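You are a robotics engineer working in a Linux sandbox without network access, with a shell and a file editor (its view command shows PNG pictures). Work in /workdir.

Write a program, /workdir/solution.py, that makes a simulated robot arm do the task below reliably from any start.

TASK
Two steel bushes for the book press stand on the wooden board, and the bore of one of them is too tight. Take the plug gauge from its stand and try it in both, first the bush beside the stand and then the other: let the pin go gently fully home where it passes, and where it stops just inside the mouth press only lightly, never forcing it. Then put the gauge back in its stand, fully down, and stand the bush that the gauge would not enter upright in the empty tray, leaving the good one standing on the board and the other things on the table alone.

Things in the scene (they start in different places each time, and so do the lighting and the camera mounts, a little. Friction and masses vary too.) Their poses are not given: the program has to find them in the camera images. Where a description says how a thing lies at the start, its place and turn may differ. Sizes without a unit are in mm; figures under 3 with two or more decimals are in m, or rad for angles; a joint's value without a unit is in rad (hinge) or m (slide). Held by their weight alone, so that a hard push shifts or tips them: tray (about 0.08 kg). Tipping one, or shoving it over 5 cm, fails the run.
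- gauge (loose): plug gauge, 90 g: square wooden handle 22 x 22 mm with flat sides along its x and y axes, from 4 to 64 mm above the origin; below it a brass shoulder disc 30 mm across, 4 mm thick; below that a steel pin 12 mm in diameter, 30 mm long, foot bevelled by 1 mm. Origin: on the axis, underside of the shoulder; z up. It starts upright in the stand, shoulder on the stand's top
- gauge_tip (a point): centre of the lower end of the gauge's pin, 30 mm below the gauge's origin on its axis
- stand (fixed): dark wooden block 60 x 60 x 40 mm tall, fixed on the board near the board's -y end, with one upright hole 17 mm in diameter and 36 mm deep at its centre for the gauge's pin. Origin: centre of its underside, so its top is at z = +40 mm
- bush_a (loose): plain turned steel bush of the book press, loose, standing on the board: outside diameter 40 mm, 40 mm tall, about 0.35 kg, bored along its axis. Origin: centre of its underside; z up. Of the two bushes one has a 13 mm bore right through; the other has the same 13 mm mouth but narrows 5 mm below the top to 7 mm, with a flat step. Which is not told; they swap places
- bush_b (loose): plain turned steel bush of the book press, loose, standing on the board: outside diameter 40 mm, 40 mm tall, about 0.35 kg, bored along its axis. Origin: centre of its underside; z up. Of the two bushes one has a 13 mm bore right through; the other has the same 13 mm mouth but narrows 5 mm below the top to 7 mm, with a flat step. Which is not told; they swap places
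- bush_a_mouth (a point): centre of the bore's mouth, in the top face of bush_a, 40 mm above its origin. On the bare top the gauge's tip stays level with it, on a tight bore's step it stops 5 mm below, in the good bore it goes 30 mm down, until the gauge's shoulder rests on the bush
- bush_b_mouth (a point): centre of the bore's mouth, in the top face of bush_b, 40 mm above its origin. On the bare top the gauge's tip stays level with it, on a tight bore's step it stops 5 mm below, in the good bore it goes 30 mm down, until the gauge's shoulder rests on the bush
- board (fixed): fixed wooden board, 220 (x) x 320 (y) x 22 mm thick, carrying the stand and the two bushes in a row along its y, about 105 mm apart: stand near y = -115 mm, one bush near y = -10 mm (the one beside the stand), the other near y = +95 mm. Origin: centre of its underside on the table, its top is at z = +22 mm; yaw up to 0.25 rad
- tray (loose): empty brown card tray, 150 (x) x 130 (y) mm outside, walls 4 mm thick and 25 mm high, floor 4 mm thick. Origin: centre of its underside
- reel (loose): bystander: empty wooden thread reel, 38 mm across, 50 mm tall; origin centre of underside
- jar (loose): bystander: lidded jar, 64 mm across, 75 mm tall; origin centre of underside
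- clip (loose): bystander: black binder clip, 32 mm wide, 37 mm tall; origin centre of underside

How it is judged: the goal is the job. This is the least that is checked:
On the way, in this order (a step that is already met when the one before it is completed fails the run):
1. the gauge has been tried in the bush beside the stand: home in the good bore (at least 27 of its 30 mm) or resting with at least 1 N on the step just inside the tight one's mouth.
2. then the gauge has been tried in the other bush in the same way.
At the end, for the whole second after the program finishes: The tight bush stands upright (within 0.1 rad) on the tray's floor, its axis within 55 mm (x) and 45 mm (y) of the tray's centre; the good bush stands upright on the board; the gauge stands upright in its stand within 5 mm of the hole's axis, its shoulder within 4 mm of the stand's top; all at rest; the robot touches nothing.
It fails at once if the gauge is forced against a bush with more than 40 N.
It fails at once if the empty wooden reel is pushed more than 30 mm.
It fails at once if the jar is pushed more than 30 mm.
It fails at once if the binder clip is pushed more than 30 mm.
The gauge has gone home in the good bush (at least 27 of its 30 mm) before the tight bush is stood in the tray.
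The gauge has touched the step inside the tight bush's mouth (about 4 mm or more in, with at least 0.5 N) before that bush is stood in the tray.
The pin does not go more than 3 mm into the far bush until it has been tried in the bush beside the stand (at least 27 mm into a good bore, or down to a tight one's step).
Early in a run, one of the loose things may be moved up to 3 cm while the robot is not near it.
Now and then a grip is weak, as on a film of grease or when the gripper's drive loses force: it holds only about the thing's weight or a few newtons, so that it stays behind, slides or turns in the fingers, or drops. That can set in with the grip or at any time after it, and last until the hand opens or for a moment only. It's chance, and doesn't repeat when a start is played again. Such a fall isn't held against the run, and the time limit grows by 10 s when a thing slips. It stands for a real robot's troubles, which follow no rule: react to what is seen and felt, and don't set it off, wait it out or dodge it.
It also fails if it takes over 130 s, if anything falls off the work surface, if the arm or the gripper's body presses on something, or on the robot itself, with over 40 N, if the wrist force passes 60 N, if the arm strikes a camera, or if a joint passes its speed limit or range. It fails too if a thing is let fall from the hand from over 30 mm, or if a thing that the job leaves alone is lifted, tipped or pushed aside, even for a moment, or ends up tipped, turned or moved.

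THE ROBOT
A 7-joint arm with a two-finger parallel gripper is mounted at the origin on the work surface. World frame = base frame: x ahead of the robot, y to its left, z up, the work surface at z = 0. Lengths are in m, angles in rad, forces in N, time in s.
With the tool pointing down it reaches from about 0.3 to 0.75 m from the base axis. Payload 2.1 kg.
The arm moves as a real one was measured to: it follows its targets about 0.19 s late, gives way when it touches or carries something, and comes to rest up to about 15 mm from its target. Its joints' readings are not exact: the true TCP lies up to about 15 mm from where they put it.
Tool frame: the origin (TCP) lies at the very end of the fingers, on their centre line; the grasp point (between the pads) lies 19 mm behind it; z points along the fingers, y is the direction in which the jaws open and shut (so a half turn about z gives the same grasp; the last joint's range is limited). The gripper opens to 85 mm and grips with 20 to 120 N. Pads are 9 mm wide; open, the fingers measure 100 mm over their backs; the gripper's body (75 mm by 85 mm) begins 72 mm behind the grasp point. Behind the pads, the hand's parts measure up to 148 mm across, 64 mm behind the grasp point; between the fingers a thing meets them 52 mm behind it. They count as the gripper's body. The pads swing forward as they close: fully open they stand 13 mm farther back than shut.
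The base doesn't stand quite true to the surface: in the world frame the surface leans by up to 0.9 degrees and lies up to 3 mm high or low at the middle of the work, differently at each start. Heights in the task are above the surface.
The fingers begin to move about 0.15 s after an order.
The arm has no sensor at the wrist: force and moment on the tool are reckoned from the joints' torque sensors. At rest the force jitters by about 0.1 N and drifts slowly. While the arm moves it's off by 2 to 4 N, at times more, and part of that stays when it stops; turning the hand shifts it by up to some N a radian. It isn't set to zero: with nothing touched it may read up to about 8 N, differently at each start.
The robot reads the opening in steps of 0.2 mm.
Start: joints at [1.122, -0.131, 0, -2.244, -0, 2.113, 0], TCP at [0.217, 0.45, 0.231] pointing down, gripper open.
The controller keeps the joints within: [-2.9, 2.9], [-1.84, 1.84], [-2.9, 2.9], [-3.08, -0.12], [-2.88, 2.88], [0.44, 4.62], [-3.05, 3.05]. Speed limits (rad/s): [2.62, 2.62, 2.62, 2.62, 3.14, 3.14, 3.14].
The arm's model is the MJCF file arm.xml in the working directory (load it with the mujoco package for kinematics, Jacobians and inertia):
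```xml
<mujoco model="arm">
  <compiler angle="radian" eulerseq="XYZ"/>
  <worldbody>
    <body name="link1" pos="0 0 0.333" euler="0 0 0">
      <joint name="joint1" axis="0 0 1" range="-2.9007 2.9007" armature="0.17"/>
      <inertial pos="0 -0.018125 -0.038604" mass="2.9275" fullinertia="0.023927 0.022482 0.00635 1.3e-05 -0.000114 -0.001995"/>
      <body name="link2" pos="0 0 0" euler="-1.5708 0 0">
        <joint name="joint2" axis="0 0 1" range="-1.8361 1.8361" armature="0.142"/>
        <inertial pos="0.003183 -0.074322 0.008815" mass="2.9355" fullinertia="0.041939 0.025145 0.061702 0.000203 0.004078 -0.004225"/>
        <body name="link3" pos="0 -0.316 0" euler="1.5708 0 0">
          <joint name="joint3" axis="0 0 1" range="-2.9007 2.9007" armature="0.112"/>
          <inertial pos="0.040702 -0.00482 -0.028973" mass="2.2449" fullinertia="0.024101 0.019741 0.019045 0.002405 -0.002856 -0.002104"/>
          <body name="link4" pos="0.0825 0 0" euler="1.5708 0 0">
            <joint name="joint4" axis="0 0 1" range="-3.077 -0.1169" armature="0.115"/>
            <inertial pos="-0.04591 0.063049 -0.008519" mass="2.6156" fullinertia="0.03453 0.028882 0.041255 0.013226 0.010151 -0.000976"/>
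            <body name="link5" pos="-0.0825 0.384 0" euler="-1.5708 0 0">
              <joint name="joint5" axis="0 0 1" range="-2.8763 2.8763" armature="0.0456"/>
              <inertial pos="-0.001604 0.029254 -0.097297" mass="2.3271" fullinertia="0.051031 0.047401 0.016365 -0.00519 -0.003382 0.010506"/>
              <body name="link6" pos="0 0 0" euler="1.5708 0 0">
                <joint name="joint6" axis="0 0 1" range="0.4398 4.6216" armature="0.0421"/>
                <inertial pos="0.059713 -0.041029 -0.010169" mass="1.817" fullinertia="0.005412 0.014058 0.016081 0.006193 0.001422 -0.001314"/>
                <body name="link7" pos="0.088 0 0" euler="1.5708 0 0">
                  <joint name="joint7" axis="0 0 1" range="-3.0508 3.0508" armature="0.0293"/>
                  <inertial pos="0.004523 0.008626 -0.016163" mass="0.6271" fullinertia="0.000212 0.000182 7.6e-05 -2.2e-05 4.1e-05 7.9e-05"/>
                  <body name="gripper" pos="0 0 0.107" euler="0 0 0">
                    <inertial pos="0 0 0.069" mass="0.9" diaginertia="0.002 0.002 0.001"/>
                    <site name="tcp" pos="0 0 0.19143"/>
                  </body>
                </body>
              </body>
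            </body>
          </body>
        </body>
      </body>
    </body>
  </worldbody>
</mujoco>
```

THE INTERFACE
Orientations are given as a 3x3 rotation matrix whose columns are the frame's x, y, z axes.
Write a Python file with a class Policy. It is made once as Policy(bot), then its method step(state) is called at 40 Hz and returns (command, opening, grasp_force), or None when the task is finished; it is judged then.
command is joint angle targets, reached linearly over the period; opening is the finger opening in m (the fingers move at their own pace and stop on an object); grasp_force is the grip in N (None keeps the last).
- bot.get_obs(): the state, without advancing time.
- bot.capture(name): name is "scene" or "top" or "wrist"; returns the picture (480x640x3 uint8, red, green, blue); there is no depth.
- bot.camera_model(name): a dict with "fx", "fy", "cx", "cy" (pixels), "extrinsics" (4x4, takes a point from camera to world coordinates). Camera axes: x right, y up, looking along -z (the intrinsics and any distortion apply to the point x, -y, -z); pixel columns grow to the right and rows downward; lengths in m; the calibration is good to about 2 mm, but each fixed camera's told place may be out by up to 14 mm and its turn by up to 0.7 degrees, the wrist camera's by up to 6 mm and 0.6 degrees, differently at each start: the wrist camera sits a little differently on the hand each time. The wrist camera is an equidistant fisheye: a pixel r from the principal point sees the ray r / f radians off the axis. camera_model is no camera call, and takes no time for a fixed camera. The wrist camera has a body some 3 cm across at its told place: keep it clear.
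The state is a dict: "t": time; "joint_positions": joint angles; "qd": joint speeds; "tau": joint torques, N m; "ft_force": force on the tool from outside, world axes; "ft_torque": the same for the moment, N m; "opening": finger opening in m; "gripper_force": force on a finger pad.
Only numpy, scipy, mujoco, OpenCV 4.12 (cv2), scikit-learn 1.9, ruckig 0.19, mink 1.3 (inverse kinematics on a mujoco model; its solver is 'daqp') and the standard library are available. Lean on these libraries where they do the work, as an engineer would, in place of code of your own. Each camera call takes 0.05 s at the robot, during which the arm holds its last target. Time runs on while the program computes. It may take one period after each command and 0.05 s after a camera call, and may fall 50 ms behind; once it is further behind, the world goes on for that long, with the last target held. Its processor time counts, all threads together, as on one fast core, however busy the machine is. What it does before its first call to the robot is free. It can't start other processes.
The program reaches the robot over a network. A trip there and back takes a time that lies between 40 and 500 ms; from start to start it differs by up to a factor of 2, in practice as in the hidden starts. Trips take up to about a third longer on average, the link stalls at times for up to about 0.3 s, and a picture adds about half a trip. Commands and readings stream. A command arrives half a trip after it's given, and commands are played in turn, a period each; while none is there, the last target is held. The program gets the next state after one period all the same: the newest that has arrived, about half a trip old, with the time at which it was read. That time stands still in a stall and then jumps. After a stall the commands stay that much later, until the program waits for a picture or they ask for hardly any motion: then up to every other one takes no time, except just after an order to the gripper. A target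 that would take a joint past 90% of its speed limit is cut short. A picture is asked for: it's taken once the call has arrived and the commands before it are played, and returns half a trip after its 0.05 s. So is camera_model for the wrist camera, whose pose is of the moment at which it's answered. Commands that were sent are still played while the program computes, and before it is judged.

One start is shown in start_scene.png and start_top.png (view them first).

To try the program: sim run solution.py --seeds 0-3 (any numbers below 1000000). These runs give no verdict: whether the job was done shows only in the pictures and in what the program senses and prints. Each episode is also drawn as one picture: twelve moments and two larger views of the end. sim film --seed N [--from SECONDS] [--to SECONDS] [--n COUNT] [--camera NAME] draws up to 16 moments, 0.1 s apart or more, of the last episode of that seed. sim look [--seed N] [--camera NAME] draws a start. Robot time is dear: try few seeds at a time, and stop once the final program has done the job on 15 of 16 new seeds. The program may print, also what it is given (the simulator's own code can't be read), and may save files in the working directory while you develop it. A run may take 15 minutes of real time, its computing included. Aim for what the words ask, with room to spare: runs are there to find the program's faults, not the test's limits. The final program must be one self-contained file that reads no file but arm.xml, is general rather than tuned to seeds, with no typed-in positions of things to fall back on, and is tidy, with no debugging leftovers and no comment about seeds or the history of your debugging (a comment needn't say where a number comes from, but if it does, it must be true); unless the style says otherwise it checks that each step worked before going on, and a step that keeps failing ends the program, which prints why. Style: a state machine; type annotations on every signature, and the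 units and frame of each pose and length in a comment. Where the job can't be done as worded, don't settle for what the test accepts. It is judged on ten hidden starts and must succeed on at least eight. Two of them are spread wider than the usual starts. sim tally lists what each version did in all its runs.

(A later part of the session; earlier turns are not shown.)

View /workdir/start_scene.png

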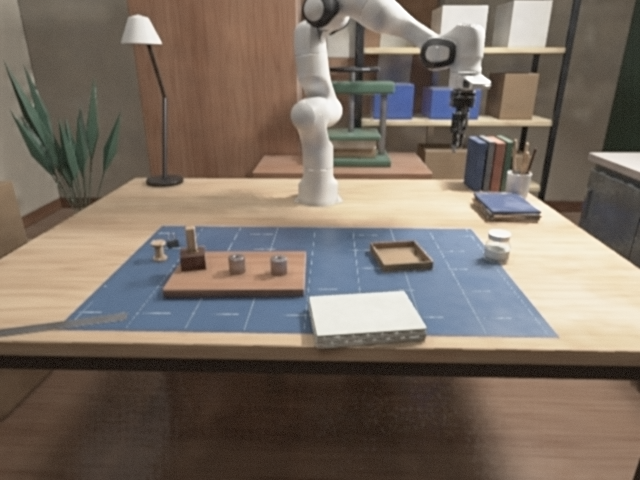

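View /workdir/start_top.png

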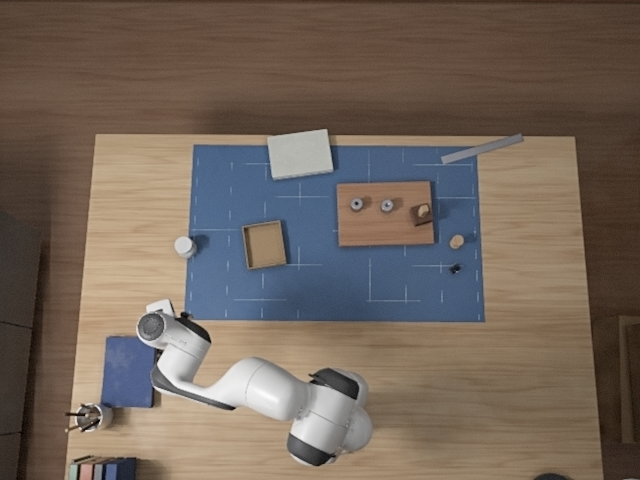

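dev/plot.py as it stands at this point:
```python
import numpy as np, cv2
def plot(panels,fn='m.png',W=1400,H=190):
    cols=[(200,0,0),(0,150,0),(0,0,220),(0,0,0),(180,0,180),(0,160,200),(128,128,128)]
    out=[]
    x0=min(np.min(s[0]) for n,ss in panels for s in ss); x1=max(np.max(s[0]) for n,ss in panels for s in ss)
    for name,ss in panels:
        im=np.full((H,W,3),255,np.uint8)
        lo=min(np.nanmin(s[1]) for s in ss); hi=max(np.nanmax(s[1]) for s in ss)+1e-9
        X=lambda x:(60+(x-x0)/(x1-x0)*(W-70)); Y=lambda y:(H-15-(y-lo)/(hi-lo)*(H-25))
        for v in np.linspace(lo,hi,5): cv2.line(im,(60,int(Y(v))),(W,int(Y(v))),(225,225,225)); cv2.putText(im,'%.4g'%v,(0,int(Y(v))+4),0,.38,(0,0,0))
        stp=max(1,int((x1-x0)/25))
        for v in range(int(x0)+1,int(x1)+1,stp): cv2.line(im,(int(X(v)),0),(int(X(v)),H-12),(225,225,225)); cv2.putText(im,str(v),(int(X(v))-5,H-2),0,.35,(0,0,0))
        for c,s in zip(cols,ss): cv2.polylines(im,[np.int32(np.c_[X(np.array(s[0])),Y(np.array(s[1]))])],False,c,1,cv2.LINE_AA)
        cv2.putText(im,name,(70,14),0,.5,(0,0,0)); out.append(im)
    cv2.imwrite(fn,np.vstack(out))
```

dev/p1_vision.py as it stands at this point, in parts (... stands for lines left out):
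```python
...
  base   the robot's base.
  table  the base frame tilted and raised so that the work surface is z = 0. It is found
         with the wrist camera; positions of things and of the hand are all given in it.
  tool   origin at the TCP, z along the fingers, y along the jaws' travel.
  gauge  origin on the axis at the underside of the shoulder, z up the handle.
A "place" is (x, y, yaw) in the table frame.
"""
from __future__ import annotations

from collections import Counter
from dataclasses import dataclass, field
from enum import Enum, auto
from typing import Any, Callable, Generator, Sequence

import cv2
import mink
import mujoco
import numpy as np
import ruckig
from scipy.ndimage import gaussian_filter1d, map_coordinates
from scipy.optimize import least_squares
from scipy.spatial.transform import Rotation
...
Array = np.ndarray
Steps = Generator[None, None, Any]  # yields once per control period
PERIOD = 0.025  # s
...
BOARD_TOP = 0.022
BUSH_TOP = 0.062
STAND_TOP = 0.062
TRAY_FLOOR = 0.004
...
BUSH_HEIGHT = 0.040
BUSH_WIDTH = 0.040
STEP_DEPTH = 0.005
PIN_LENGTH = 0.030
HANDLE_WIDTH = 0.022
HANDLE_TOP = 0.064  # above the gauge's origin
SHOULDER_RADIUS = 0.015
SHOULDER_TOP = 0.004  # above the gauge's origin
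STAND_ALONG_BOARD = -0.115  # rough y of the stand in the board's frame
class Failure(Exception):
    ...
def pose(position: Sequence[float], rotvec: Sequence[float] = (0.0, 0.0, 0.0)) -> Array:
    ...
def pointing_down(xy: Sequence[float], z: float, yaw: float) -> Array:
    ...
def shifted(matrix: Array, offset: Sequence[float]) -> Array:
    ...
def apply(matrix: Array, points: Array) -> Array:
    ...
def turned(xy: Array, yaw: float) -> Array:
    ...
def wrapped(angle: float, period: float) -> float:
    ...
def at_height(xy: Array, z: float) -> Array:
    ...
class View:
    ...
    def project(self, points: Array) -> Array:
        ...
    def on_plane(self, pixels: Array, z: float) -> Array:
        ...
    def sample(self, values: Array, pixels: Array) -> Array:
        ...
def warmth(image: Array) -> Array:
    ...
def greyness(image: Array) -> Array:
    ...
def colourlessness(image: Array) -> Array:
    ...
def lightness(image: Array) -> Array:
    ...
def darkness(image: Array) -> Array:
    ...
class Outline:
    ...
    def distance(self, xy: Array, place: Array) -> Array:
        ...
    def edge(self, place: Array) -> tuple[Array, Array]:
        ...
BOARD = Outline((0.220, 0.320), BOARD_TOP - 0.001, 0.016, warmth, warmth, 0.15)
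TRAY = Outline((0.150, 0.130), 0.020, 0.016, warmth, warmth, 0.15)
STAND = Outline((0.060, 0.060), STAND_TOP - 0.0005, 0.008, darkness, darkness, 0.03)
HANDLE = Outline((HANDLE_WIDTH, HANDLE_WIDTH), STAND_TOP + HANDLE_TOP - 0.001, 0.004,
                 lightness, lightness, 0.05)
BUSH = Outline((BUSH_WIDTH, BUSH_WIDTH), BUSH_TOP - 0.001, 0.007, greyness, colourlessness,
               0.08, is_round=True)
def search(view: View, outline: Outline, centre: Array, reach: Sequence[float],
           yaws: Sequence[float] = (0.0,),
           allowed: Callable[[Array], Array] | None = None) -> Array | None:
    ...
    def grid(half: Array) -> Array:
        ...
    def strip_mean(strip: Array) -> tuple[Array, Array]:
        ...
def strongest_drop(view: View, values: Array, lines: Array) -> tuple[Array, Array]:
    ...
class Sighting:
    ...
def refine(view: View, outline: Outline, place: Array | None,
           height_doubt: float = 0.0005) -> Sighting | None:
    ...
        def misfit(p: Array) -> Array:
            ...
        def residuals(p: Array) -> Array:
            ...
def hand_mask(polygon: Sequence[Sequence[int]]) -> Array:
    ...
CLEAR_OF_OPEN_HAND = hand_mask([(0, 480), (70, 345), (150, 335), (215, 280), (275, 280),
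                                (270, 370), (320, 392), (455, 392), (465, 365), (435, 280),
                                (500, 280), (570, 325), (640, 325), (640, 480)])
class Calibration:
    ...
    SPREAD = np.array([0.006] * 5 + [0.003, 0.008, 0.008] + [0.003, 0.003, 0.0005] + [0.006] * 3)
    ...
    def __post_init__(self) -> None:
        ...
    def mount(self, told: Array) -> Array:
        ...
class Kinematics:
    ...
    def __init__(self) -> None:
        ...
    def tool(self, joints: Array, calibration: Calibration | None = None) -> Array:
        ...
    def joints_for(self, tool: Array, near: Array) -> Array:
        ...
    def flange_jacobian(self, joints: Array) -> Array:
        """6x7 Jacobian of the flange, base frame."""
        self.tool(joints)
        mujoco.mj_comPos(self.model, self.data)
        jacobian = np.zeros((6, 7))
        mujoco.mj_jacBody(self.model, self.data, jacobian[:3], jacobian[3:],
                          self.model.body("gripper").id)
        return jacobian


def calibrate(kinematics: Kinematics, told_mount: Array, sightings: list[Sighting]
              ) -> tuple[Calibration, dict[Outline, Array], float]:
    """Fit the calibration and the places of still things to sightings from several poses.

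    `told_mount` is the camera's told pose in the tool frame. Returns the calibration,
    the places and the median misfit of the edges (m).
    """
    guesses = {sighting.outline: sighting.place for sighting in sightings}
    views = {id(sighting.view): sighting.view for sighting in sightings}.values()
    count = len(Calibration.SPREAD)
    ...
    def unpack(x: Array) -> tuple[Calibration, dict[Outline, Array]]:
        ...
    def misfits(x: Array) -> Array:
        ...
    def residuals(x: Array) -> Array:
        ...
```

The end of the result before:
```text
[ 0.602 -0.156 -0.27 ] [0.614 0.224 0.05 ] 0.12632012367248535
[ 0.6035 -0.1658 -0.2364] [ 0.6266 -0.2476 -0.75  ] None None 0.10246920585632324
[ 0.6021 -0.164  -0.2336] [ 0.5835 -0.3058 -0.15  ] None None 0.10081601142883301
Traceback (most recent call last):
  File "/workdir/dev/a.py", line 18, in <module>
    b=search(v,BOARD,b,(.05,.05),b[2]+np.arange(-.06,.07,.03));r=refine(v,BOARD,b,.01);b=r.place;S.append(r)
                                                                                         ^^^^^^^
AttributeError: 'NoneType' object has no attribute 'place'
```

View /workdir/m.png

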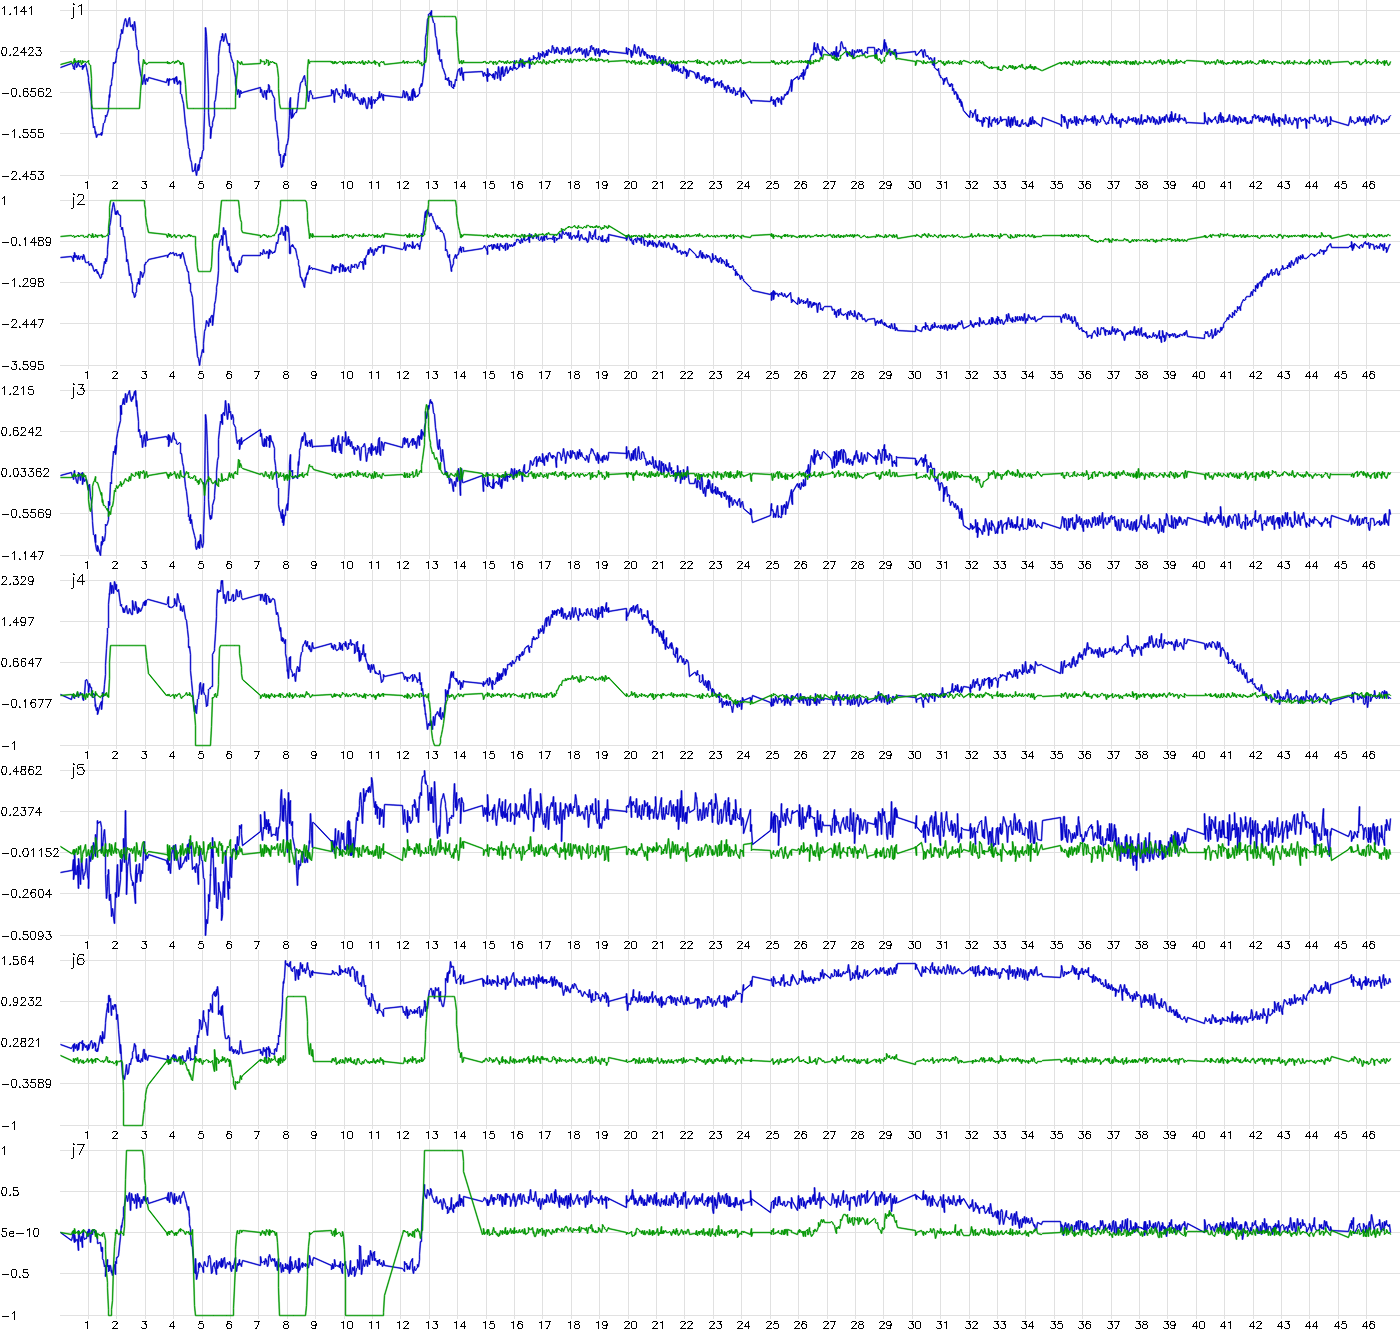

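```bash
cd /workdir; cat > dev/p2_motion.py <<'E'


# -------------------------------------------------------------------------------- motion

class Arm:
    """Moves the arm, making up for its soft springs and its joints' dry friction.

    The drives act as springs and dampers towards their targets, so a torque is asked for
    by offsetting the target. Each joint is given the torque at which it starts to slide
    the way it has to go; these torques are learnt from where the arm comes to rest.
    """

    JOINT_SPRINGS = np.diag([40.0, 30.0, 50.0, 25.0, 35.0, 25.0, 10.0])  # N m / rad
    JOINT_DAMPERS = np.diag([4.0, 6.0, 5.0, 5.0, 3.0, 2.0, 1.0])  # N m s / rad
    FLANGE_SPRINGS = np.diag([400.0] * 3 + [15.0] * 3)  # N / m, N m / rad
    FLANGE_DAMPERS = np.diag([37.0] * 3 + [2.0] * 3)  # N s / m, N m s / rad
    # First guesses of the torques (N m) at which each joint slides backwards and forwards.
    SLIDING_TORQUES = np.array([[-0.85, -1.75, -0.45, -0.70, -0.30, -0.60, -0.35],
                                [0.55, 0.65, 0.60, 1.20, 0.35, 0.62, 0.44]])

    def __init__(self, kinematics: Kinematics) -> None:
        self.kinematics = kinematics
        self.state: dict[str, Any] = {}
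        self.reference = np.zeros(7)  # joint readings that are wanted now
        self.velocity = np.zeros(7)  # of the reference, rad/s
        self.target = np.zeros(7)  # what is sent to the drives
        self.sliding = self.SLIDING_TORQUES.copy()
        self.direction = np.zeros(7)  # -1..1, the way each joint was last asked to go
        self.payload = 0.0  # weight in the hand, N
        self.opening = 0.085  # m
        self.grip = 40.0  # N
        self.round_trip = 0.5  # s
        self.forces: list[Array] = []  # the latest readings, N, base frame

    def update(self, state: dict[str, Any]) -> None:
        if not self.state:
            self.reference = np.array(state["joint_positions"])
            self.target = self.reference.copy()
        self.state = state
        self.forces = self.forces[-7:] + [np.array(state["ft_force"])]

    @property
    def joints(self) -> Array:
        return np.array(self.state["joint_positions"])

    @property
    def tool(self) -> Array:
        """Measured tool pose, table frame."""
        return self.kinematics.tool(self.joints)

    @property
    def wanted(self) -> Array:
        """Reference tool pose, table frame."""
        return self.kinematics.tool(self.reference)

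    @property
    def force(self) -> Array:
        """Smoothed force on the tool (N, base frame); it has an unknown offset."""
        return np.mean(self.forces, axis=0)

    def _drive_model(self, joints: Array) -> tuple[Array, Array, Array]:
        """Joint-space stiffness and damping, and the torque that holds the payload."""
        jacobian = self.kinematics.flange_jacobian(joints)
        return (self.JOINT_SPRINGS + jacobian.T @ self.FLANGE_SPRINGS @ jacobian,
                self.JOINT_DAMPERS + jacobian.T @ self.FLANGE_DAMPERS @ jacobian,
                jacobian[2] * self.payload)

    def _track(self, reference: Array) -> None:
        """Set this period's target so that the joints follow `reference`."""
        change = reference - self.reference
        velocity = change / PERIOD
        acceleration = np.clip((velocity - self.velocity) / PERIOD, -3.0, 3.0)
        self.reference, self.velocity = reference, velocity
        self.direction = np.clip(self.direction + change / 2e-4, -1.0, 1.0)
        stiffness, damping, weight = self._drive_model(reference)
        friction = self.sliding.mean(axis=0) + self.direction * np.ptp(self.sliding, axis=0) / 2
        torque = (friction + weight + damping @ velocity
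                  + self.kinematics.inertia(reference) @ acceleration)
        self.target = reference + np.linalg.solve(stiffness, torque)

    def hold(self, seconds: float) -> Steps:
        for _ in range(round(seconds / PERIOD)):
            self._track(self.reference)
            yield

    def follow(self, tool: Array) -> Steps:
        """Aim at a tool pose (table frame) for one period."""
        self._track(self.kinematics.joints_for(tool, self.reference))
        yield

    def move(self, goal: Array, speed: float = 0.3,
             stop: Callable[[], bool] | None = None) -> Steps:
        """Go straight to a tool pose (table frame) at up to `speed` (m/s).

        Returns False if `stop` cut the move short.
        """
        start = self.wanted
        travel = goal[:3, 3] - start[:3, 3]
        turn = Rotation.from_matrix(goal[:3, :3] @ start[:3, :3].T).as_rotvec()
        length = max(np.linalg.norm(travel), 0.2 * np.linalg.norm(turn), 1e-4)  # m
        request = ruckig.InputParameter(1)
        request.current_position, request.target_position = [0.0], [length]
        request.max_velocity, request.max_acceleration = [speed], [min(0.7, 6 * speed)]
        request.max_jerk = [min(3.0, 30 * speed)]
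        profile = ruckig.Trajectory(1)
        ruckig.Ruckig(1).calculate(request, profile)
        for tick in range(1, int(profile.duration / PERIOD) + 2):
            if stop and stop():
                self.velocity = np.zeros(7)
                return False
            share = profile.at_time(min(tick * PERIOD, profile.duration))[0][0] / length
            waypoint = pose((0.0, 0.0, 0.0), share * turn) @ start
            waypoint[:3, 3] = start[:3, 3] + share * travel
            yield from self.follow(waypoint)
        return True

    def rest(self) -> Steps:
        """Wait until the commands sent have been played and the readings stand still."""
        since = self.state["t"]
        yield from self.hold(self.round_trip)
        history: list[tuple[float, Array]] = []
        while self.state["t"] < since + self.round_trip + 1.5:
            now = self.state["t"]
            history.append((now, self.tool[:3, 3]))
            earlier = [position for t, position in history if t <= now - 0.12]
            if (earlier and now > since + self.round_trip + 0.25
                    and np.linalg.norm(history[-1][1] - earlier[-1]) < 1e-4):
                return
            yield from self.hold(PERIOD)

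    def rebase(self) -> None:
        """Take the place where the arm stands as the reference, with no joint pushed."""
        self.reference = self.joints
        self.velocity = np.zeros(7)
        self.direction = np.zeros(7)

    def _learn(self, before: Array) -> None:
        """Update the sliding torques after a short, free move that began at `before`."""
        stiffness, _, weight = self._drive_model(self.joints)
        applied = stiffness @ (self.target - self.joints) - weight
        width = np.ptp(self.SLIDING_TORQUES, axis=0)
        for joint in np.flatnonzero(np.abs(self.direction) > 0.99):
            way = np.sign(self.direction[joint])
            side = int(way > 0)
            if way * (self.joints - before)[joint] > 1.5e-4:
                torque = applied[joint]
            else:  # it stuck, so it needs more than it was given
                torque = way * max(way * applied[joint], way * self.sliding[side, joint])
                torque += way * 0.04 * width[joint]
            first_guess = self.SLIDING_TORQUES[side, joint]
            self.sliding[side, joint] = first_guess + np.clip(
                torque - first_guess, -0.5 * width[joint], 0.5 * width[joint])

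    def settle(self, goal: Array, tolerance: float, reach: float = 0.0, tries: int = 5) -> Steps:
        """From rest, bring the tool to `goal` (table frame) by short moves.

        `tolerance` (m) is the level error allowed at `reach` (m) beyond the TCP.
        Returns the error that is left (m).
        """
        point = np.array([0.0, 0.0, reach])
        for attempt in range(tries + 1):
            error = apply(self.tool, point) - apply(goal, point)
            lean = np.linalg.norm(self.tool[:3, 2] - goal[:3, 2])  # rad
            worst = max(np.linalg.norm(error[:2]), abs(error[2]) / 3, 0.05 * lean)
            if worst < tolerance or attempt == tries:
                return worst
            self.rebase()
            before = self.joints
            yield from self.move(goal, 0.05)
            yield from self.rest()
            self._learn(before)
E
python - <<'E'
s=open('dev/p1_vision.py').read()
s=s.replace('''        return jacobian

''','''        return jacobian

    def inertia(self, joints: Array) -> Array:
        """7x7 joint-space inertia, kg m^2."""
        self.tool(joints)
        mujoco.mj_comPos(self.model, self.data)
        mujoco.mj_makeM(self.model, self.data)
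        columns = np.zeros((7, 7))
        for column, unit in zip(columns, np.eye(7)):
            mujoco.mj_mulM(self.model, self.data, column, unit)
        return columns

''',1)
open('dev/p1_vision.py','w').write(s)
E
cat > dev/mock.py <<'E'
import sys,time
exec(open('dev/p1_vision.py').read().replace('from __future__ import annotations','')+open('dev/p2_motion.py').read()) if 0 else None
open('dev/lib.py','w').write(open('dev/p1_vision.py').read()+open('dev/p2_motion.py').read())
sys.path.insert(0,'dev'); from lib import *
np.set_printoptions(precision=2,suppress=True)
def run(seed):
    rng=np.random.default_rng(seed);K=Kinematics();A=Arm(K);P=Arm(Kinematics())
    lim=Arm.SLIDING_TORQUES;f=np.ptp(lim,axis=0)/2*rng.uniform(.8,1.25,7);b=lim.mean(0)+f*rng.normal(0,.12,7)
    q=np.array([1.122,-.131,0,-2.244,0,2.113,0]);v=np.zeros(7);trip=rng.uniform(.25,.5);A.round_trip=trip;n=int(trip*40)+2
    cmds=[q.copy()]*n;t=0
    def prog():
        for k in range(3):
            xy=np.array([.55,-.25+.1*k])+rng.uniform(-.04,.04,2);g=pointing_down(xy,.13,.3)
            yield from A.move(g);t0=A.state['t'];yield from A.rest()
            print('arr',(A.tool[:3,3]-g[:3,3])*1e3,'%.2f'%(A.state['t']-t0),end=' ');t0=A.state['t']
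            e=yield from A.settle(g,3e-4,.05);print('settle %.2f t %.2f'%(e*1e3,A.state['t']-t0),end=' ')
            A.rebase();g=shifted(g,(0,0,-.02));err=[]
            for _ in A.move(g,.015): err.append(apply(A.tool,np.array([0,0,.05]))[:2]-xy);yield
            print('desc',np.abs(err).max(0)*1e3)
    G=prog();tc=0
    while 1:
        A.update(dict(t=t,joint_positions=q+rng.normal(0,2e-5,7),ft_force=np.zeros(3)))
        t0=time.time()
        try: next(G)
        except StopIteration: break
        tc=max(tc,time.time()-t0)
        cmds.append(A.target.copy());u0=cmds.pop(0);u1=cmds[0]
        S,D,_=P._drive_model(q);M=P.kinematics.inertia(q);dt=.005;H=M+dt*D
        for i in range(5):
            u=u0+(u1-u0)*(i+1)/5;rhs=M@v+dt*(S@(u-q)-b)
            for it in range(12):
                for j in range(7):
                    r=rhs[j]-H[j]@v+H[j,j]*v[j];v[j]=np.sign(r)*max(abs(r)-dt*f[j],0)/H[j,j]
            q=q+dt*v
        t+=.025
    print('tc',tc)
for s in range(5): run(s)
E
OMP_NUM_THREADS=1 python dev/mock.py
```

```text
arr [ 3.18 -1.43 -0.85] 0.70 settle 0.12 t 3.23 desc [0.48 0.28]
arr [-0.09 -0.18  0.19] 0.70 settle 0.20 t 0.00 desc [0.51 0.29]
arr [-0.4   0.1   0.24] 0.70 settle 0.13 t 1.90 desc [0.09 0.13]
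tc 0.0018732547760009766
arr [-0.6   0.27  0.43] 0.60 settle 0.20 t 2.58 desc [0.86 0.31]
arr [ 0.35  0.19 -0.23] 0.60 settle 0.15 t 2.50 desc [0.2  0.15]
arr [-0.23  0.13  0.13] 0.60 settle 0.26 t 0.00 desc [0.25 0.17]
tc 0.0019421577453613281
arr [ 1.18 -0.93 -0.38] 0.62 settle 0.10 t 2.80 desc [0.33 0.11]
arr [-0.84  0.73  0.7 ] 0.63 settle 0.20 t 0.95 desc [0.19 0.18]
arr [-0.25  0.47  0.29] 0.63 settle 0.05 t 0.88 desc [0.21 0.07]
tc 0.0014464855194091797
arr [ 0.67 -0.62 -0.94] 0.70 settle 0.10 t 2.88 desc [0.52 0.37]
arr [-0.28  0.48  0.32] 0.70 settle 0.26 t 0.98 desc [0.16 0.11]
arr [ 0.16  0.02 -0.03] 0.70 settle 0.16 t 0.00 desc [0.32 0.08]
tc 0.001531362533569336
arr [ 1.43 -0.26 -0.56] 0.75 settle 0.30 t 2.13 desc [0.55 0.52]
arr [-0.39 -0.43  0.18] 0.75 settle 0.21 t 2.08 desc [0.21 0.08]
arr [-0.15  0.73  0.42] 0.75 settle 0.05 t 1.02 desc [0.17 0.1 ]
tc 0.0016388893127441406
```

```bash
cd /workdir; cat dev/p1_vision.py dev/p2_motion.py > dev/ex2.py; cat >> dev/ex2.py <<'E'

import pickle
np.set_printoptions(precision=4,suppress=True)
class Policy:
    def __init__(s,bot):
        s.K=Kinematics();s.A=Arm(s.K);s.bot=bot;s.g=s.run();s.pics=[];s.log=[]
    def step(s,st):
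        s.A.update(st)
        try: next(s.g)
        except StopIteration:
            pickle.dump((s.log,s.pics),open('/workdir/data/ex2_%d.pkl'%(s.b[0]*1e4+s.b[1]*1e5+1e5),'wb'));return None
        s.log.append((st,s.A.target.copy(),s.A.reference.copy()))
        return s.A.target,s.A.opening,s.A.grip
    def pic(s):
        yield from s.A.hold(.35)
        t=s.A.state['t'];im=s.bot.capture('wrist');o=s.bot.get_obs();s.pics.append((im,o));s.A.update(o)
        print('gap',o['t']-t,(s.A.tool-s.A.wanted)[:3,3]*1e3,o['qd'])
        q=o['joint_positions'];return View(im.astype(np.float32),s.lens,s.K.tool(q)@s.X,True,CLEAR_OF_OPEN_HAND,q)
    def over(s,xy,z,yaw):
        T=pointing_down(xy,z,yaw);return shifted(T,np.r_[xy-(T@s.X)[:2,3],0])
    def run(s):
        A=s.A
        s.lens=s.bot.camera_model('wrist');s.X=np.linalg.inv(A.tool)@s.lens['extrinsics'];print('model',s.bot.get_obs()['t'])
        m=s.bot.camera_model('top');im=s.bot.capture('top');s.pics.append((im,m));print('top',s.bot.get_obs()['t'])
        tv=View(im.astype(np.float32),m,m['extrinsics'])
        b=s.b=search(tv,BOARD,np.array([.55,0]),(.25,.45),np.arange(-.45,.46,.06))
        yield from A.move(s.over(b[:2]+turned(np.array([0,-.07]),b[2]),.23,b[2]+np.pi/2),.4)
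        v=yield from s.pic()
        b=refine(v,BOARD,search(v,BOARD,b,(.05,.05),b[2]+np.arange(-.06,.07,.03)),.01).place
        h=search(v,HANDLE,b[:2]+turned(np.array([0,-.115]),b[2]),(.05,.025),np.arange(-.75,.8,.1));print(b,h)
        yield from A.move(s.over(b[:2]+turned(np.array([0,.03]),b[2]),.21,b[2]-.3),.4)
        v=yield from s.pic()
        if h is None: return
        yield from A.move(s.over(h[:2],.16,h[2]),.4)
        v=yield from s.pic()
        for d in ((.004,.004,0),(0,0,.02),(-.004,-.004,0)):
            g=shifted(A.wanted,d);yield from A.move(g,.05);yield from A.rest()
            for i in range(4):
                t=A.state['t'];e=yield from A.settle(g,3e-4,.05,1);print('%.2f %.2f'%(e*1e3,A.state['t']-t),(A.tool-g)[:3,3]*1e3)
                if e<3e-4:break
            print(A.sliding.round(2))
E
sim run dev/ex2.py --seeds 1-3; python - <<'E'
import glob,pickle,cv2,numpy as np
cv2.imwrite('m.png',np.vstack([np.hstack([p[0][...,::-1] for p in pickle.load(open(f,'rb'))[1][1:4]]) for f in sorted(glob.glob('data/ex2_*'))]))
E
```

```text
seed 1: ran (27.6 s, 0.07 s of it while the program computed)
  peaks (forces smoothed over 0.04 s; joint_speed as a share of its limit): {'wrist_N': 1.15, 'joint_speed': 0.64}
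  printed:
    model 0.2
    top 0.8083
    gap 0.6332999999999998 [-0.8501 -0.7325 -1.009 ] [-0.001   0.0018 -0.0004  0.0006  0.0004 -0.0011 -0.0002]
    [ 0.5947 -0.1263  0.2332] [ 0.6143 -0.2411  0.25  ]
    gap 0.6583000000000006 [-0.3272 -1.4524 -0.4385] [-0.      0.0004  0.0014  0.0022  0.0017  0.0002  0.0003]
    gap 0.5917000000000012 [-0.5865 -0.692  -0.1804] [ 0.0005  0.003   0.0002  0.0009 -0.002  -0.0005 -0.0003]
    1.10 1.01 [-0.4038 -0.8373 -0.0523]
    1.09 1.03 [-0.3757 -0.8313 -0.0105]
    1.11 1.10 [-0.3057 -0.8801 -0.0263]
    1.11 1.07 [-0.2997 -0.8853 -0.0424]
    [[-0.85 -1.75 -0.45 -0.7  -0.3  -0.61 -0.38]
     [ 0.55  0.66  0.6   1.29  0.68  0.62  0.45]]
    1.04 1.10 [-0.2175 -0.8447 -0.6209]
    1.06 1.00 [-0.1192 -0.8841 -0.0762]
    1.12 1.06 [-0.5619 -0.761  -0.0091]
    1.07 1.01 [-0.3064 -0.8389 -0.0493]
    [[-0.85 -2.   -0.45 -0.64 -0.3  -0.61 -0.38]
     [ 0.55  0.65  0.6   1.31  0.68  0.62  0.45]]
    0.86 1.06 [-0.2836 -0.6317 -0.0188]
    0.92 1.01 [ 0.0711 -0.7383  0.1044]
    0.94 1.05 [-0.2232 -0.7393  0.0361]
    0.94 1.06 [-0.2305 -0.7372  0.0306]
    [[-1.06 -2.   -0.45 -0.64 -0.3  -0.62 -0.38]
     [ 0.55  0.65  0.6   1.31  0.68  0.63  0.45]]
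seed 2: ran (28.07 s, 0.07 s of it while the program computed)
  peaks (forces smoothed over 0.04 s; joint_speed as a share of its limit): {'wrist_N': 1.14, 'joint_speed': 0.64}
  printed:
    model 0.225
    top 0.925
    gap 0.6583000000000001 [-0.6413 -0.58   -0.7357] [-0.0001 -0.0009 -0.001  -0.0011 -0.     -0.0011  0.0002]
    [ 0.6291 -0.1201 -0.2036] [ 0.6098 -0.2298 -0.55  ]
    gap 0.6916000000000002 [-0.7721 -1.0596 -0.4638] [ 0.0003  0.0008  0.0001  0.0008 -0.0005 -0.0001  0.0006]
    gap 0.6667000000000005 [-0.7774 -0.1599 -0.165 ] [ 0.0011  0.0014 -0.0004  0.0012 -0.0012 -0.0008  0.0003]
    0.73 1.06 [-0.5198 -0.3013 -0.1217]
    0.66 1.02 [-0.3127 -0.4108  0.0035]
    0.86 1.03 [-0.5059 -0.5058  0.0469]
    0.89 1.02 [-0.4634 -0.5822 -0.0173]
    [[-1.07 -1.75 -0.45 -0.7  -0.3  -0.58 -0.35]
     [ 0.55  0.64  0.6   1.34  0.68  0.71  0.45]]
    0.88 1.07 [ 0.0785 -0.7342 -0.813 ]
    0.78 1.07 [-0.232  -0.5938 -0.1187]
    0.80 1.01 [-0.246  -0.6145 -0.0807]
    0.81 0.90 [-0.232  -0.6252 -0.0562]
    [[-1.07 -2.06 -0.45 -0.56 -0.3  -0.58 -0.38]
     [ 0.55  0.64  0.6   1.36  0.68  0.67  0.45]]
    0.66 1.12 [-0.157  -0.5008 -0.0062]
    0.88 1.12 [-0.2416 -0.6981  0.0075]
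    0.88 1.12 [-0.2292 -0.7106  0.0141]
    0.90 1.08 [-0.2311 -0.7281  0.0225]
    [[-1.03 -2.06 -0.45 -0.57 -0.3  -0.58 -0.39]
     [ 0.53  0.64  0.6   1.36  0.68  0.67  0.45]]
seed 3: ran (26.92 s, 0.07 s of it while the program computed)
  peaks (forces smoothed over 0.04 s; joint_speed as a share of its limit): {'wrist_N': 1.17, 'joint_speed': 0.64}
  printed:
    model 0.1667
    top 0.6667
    gap 0.5666000000000002 [-0.554  -0.8811 -0.8489] [-0.0002 -0.0014 -0.0006  0.0014 -0.0008 -0.0002 -0.0003]
    [ 0.5843 -0.0515  0.0456] [ 0.5656 -0.1654 -0.15  ]
    gap 0.5500000000000007 [-0.3138 -1.5883 -0.4813] [-0.0011 -0.0003  0.0027  0.0015 -0.0017 -0.0008 -0.    ]
    gap 0.5749999999999993 [-0.3869 -0.8918 -0.1026] [-0.0003  0.0001 -0.0007 -0.0005 -0.0003 -0.0005 -0.0003]
    0.81 1.06 [-0.231  -0.6468 -0.1112]
    0.82 1.00 [-0.2781 -0.6368  0.3434]
    0.85 1.01 [-0.3345 -0.6409 -0.0371]
    0.82 0.97 [-0.1626 -0.6825  0.0275]
    [[-0.85 -1.75 -0.45 -0.68 -0.3  -0.6  -0.38]
     [ 0.6   0.65  0.6   1.23  0.68  0.64  0.45]]
    0.77 1.02 [-0.0023 -0.6593 -0.3704]
    0.78 1.07 [-0.0159 -0.669  -0.1475]
    0.81 1.02 [-0.016  -0.6961  0.0051]
    0.84 1.01 [-0.4571 -0.5629 -0.0967]
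    [[-0.85 -1.96 -0.45 -0.66 -0.3  -0.6  -0.38]
     [ 0.6   0.65  0.6   1.23  0.68  0.64  0.45]]
    0.72 1.04 [-0.152  -0.589   0.0449]
    0.68 1.03 [-0.1309 -0.5555  0.0559]
    0.71 1.01 [-0.1375 -0.5768  0.0533]
    0.72 1.10 [-0.1357 -0.594   0.0696]
    [[-0.85 -1.96 -0.45 -0.66 -0.3  -0.6  -0.38]
     [ 0.6   0.65  0.6   1.23  0.68  0.64  0.45]]
seed 1 drawn, picture: /workdir/pics/film_6_1.png
seed 2 drawn, picture: /workdir/pics/film_6_2.png
seed 3 drawn, picture: /workdir/pics/film_6_3.png
3 run
```

View /workdir/m.png

```bash
cd /workdir; cat > dev/a.py <<'E'
import sys,glob,pickle; sys.path.insert(0,'dev')
from lib import *; from plot import plot
A=Arm(Kinematics())
log,pics=pickle.load(open(sorted(glob.glob('data/ex2_*'))[0],'rb'))
t=np.array([l[0]['t'] for l in log]);Q=np.array([l[0]['joint_positions'] for l in log]);U=np.array([l[1] for l in log]);R=np.array([l[2] for l in log])
L=14;U=np.vstack([U[:L]*0+U[0],U[:-L]]);R=np.vstack([R[:L]*0+R[0],R[:-L]])
T=np.array([A._drive_model(q)[0]@(u-q) for q,u in zip(Q,U)]);k=t>10
plot([('j%d'%(j+1),[(t[k],T[k,j].clip(-3,3)),(t[k],((R-Q)[k,j]*100).clip(-2,2)),(t[k],((Q[k,j]-Q[-1,j])*100).clip(-2,2))]) for j in range(7)],'m2.png')
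E
python dev/a.py
```

View /workdir/m2.png

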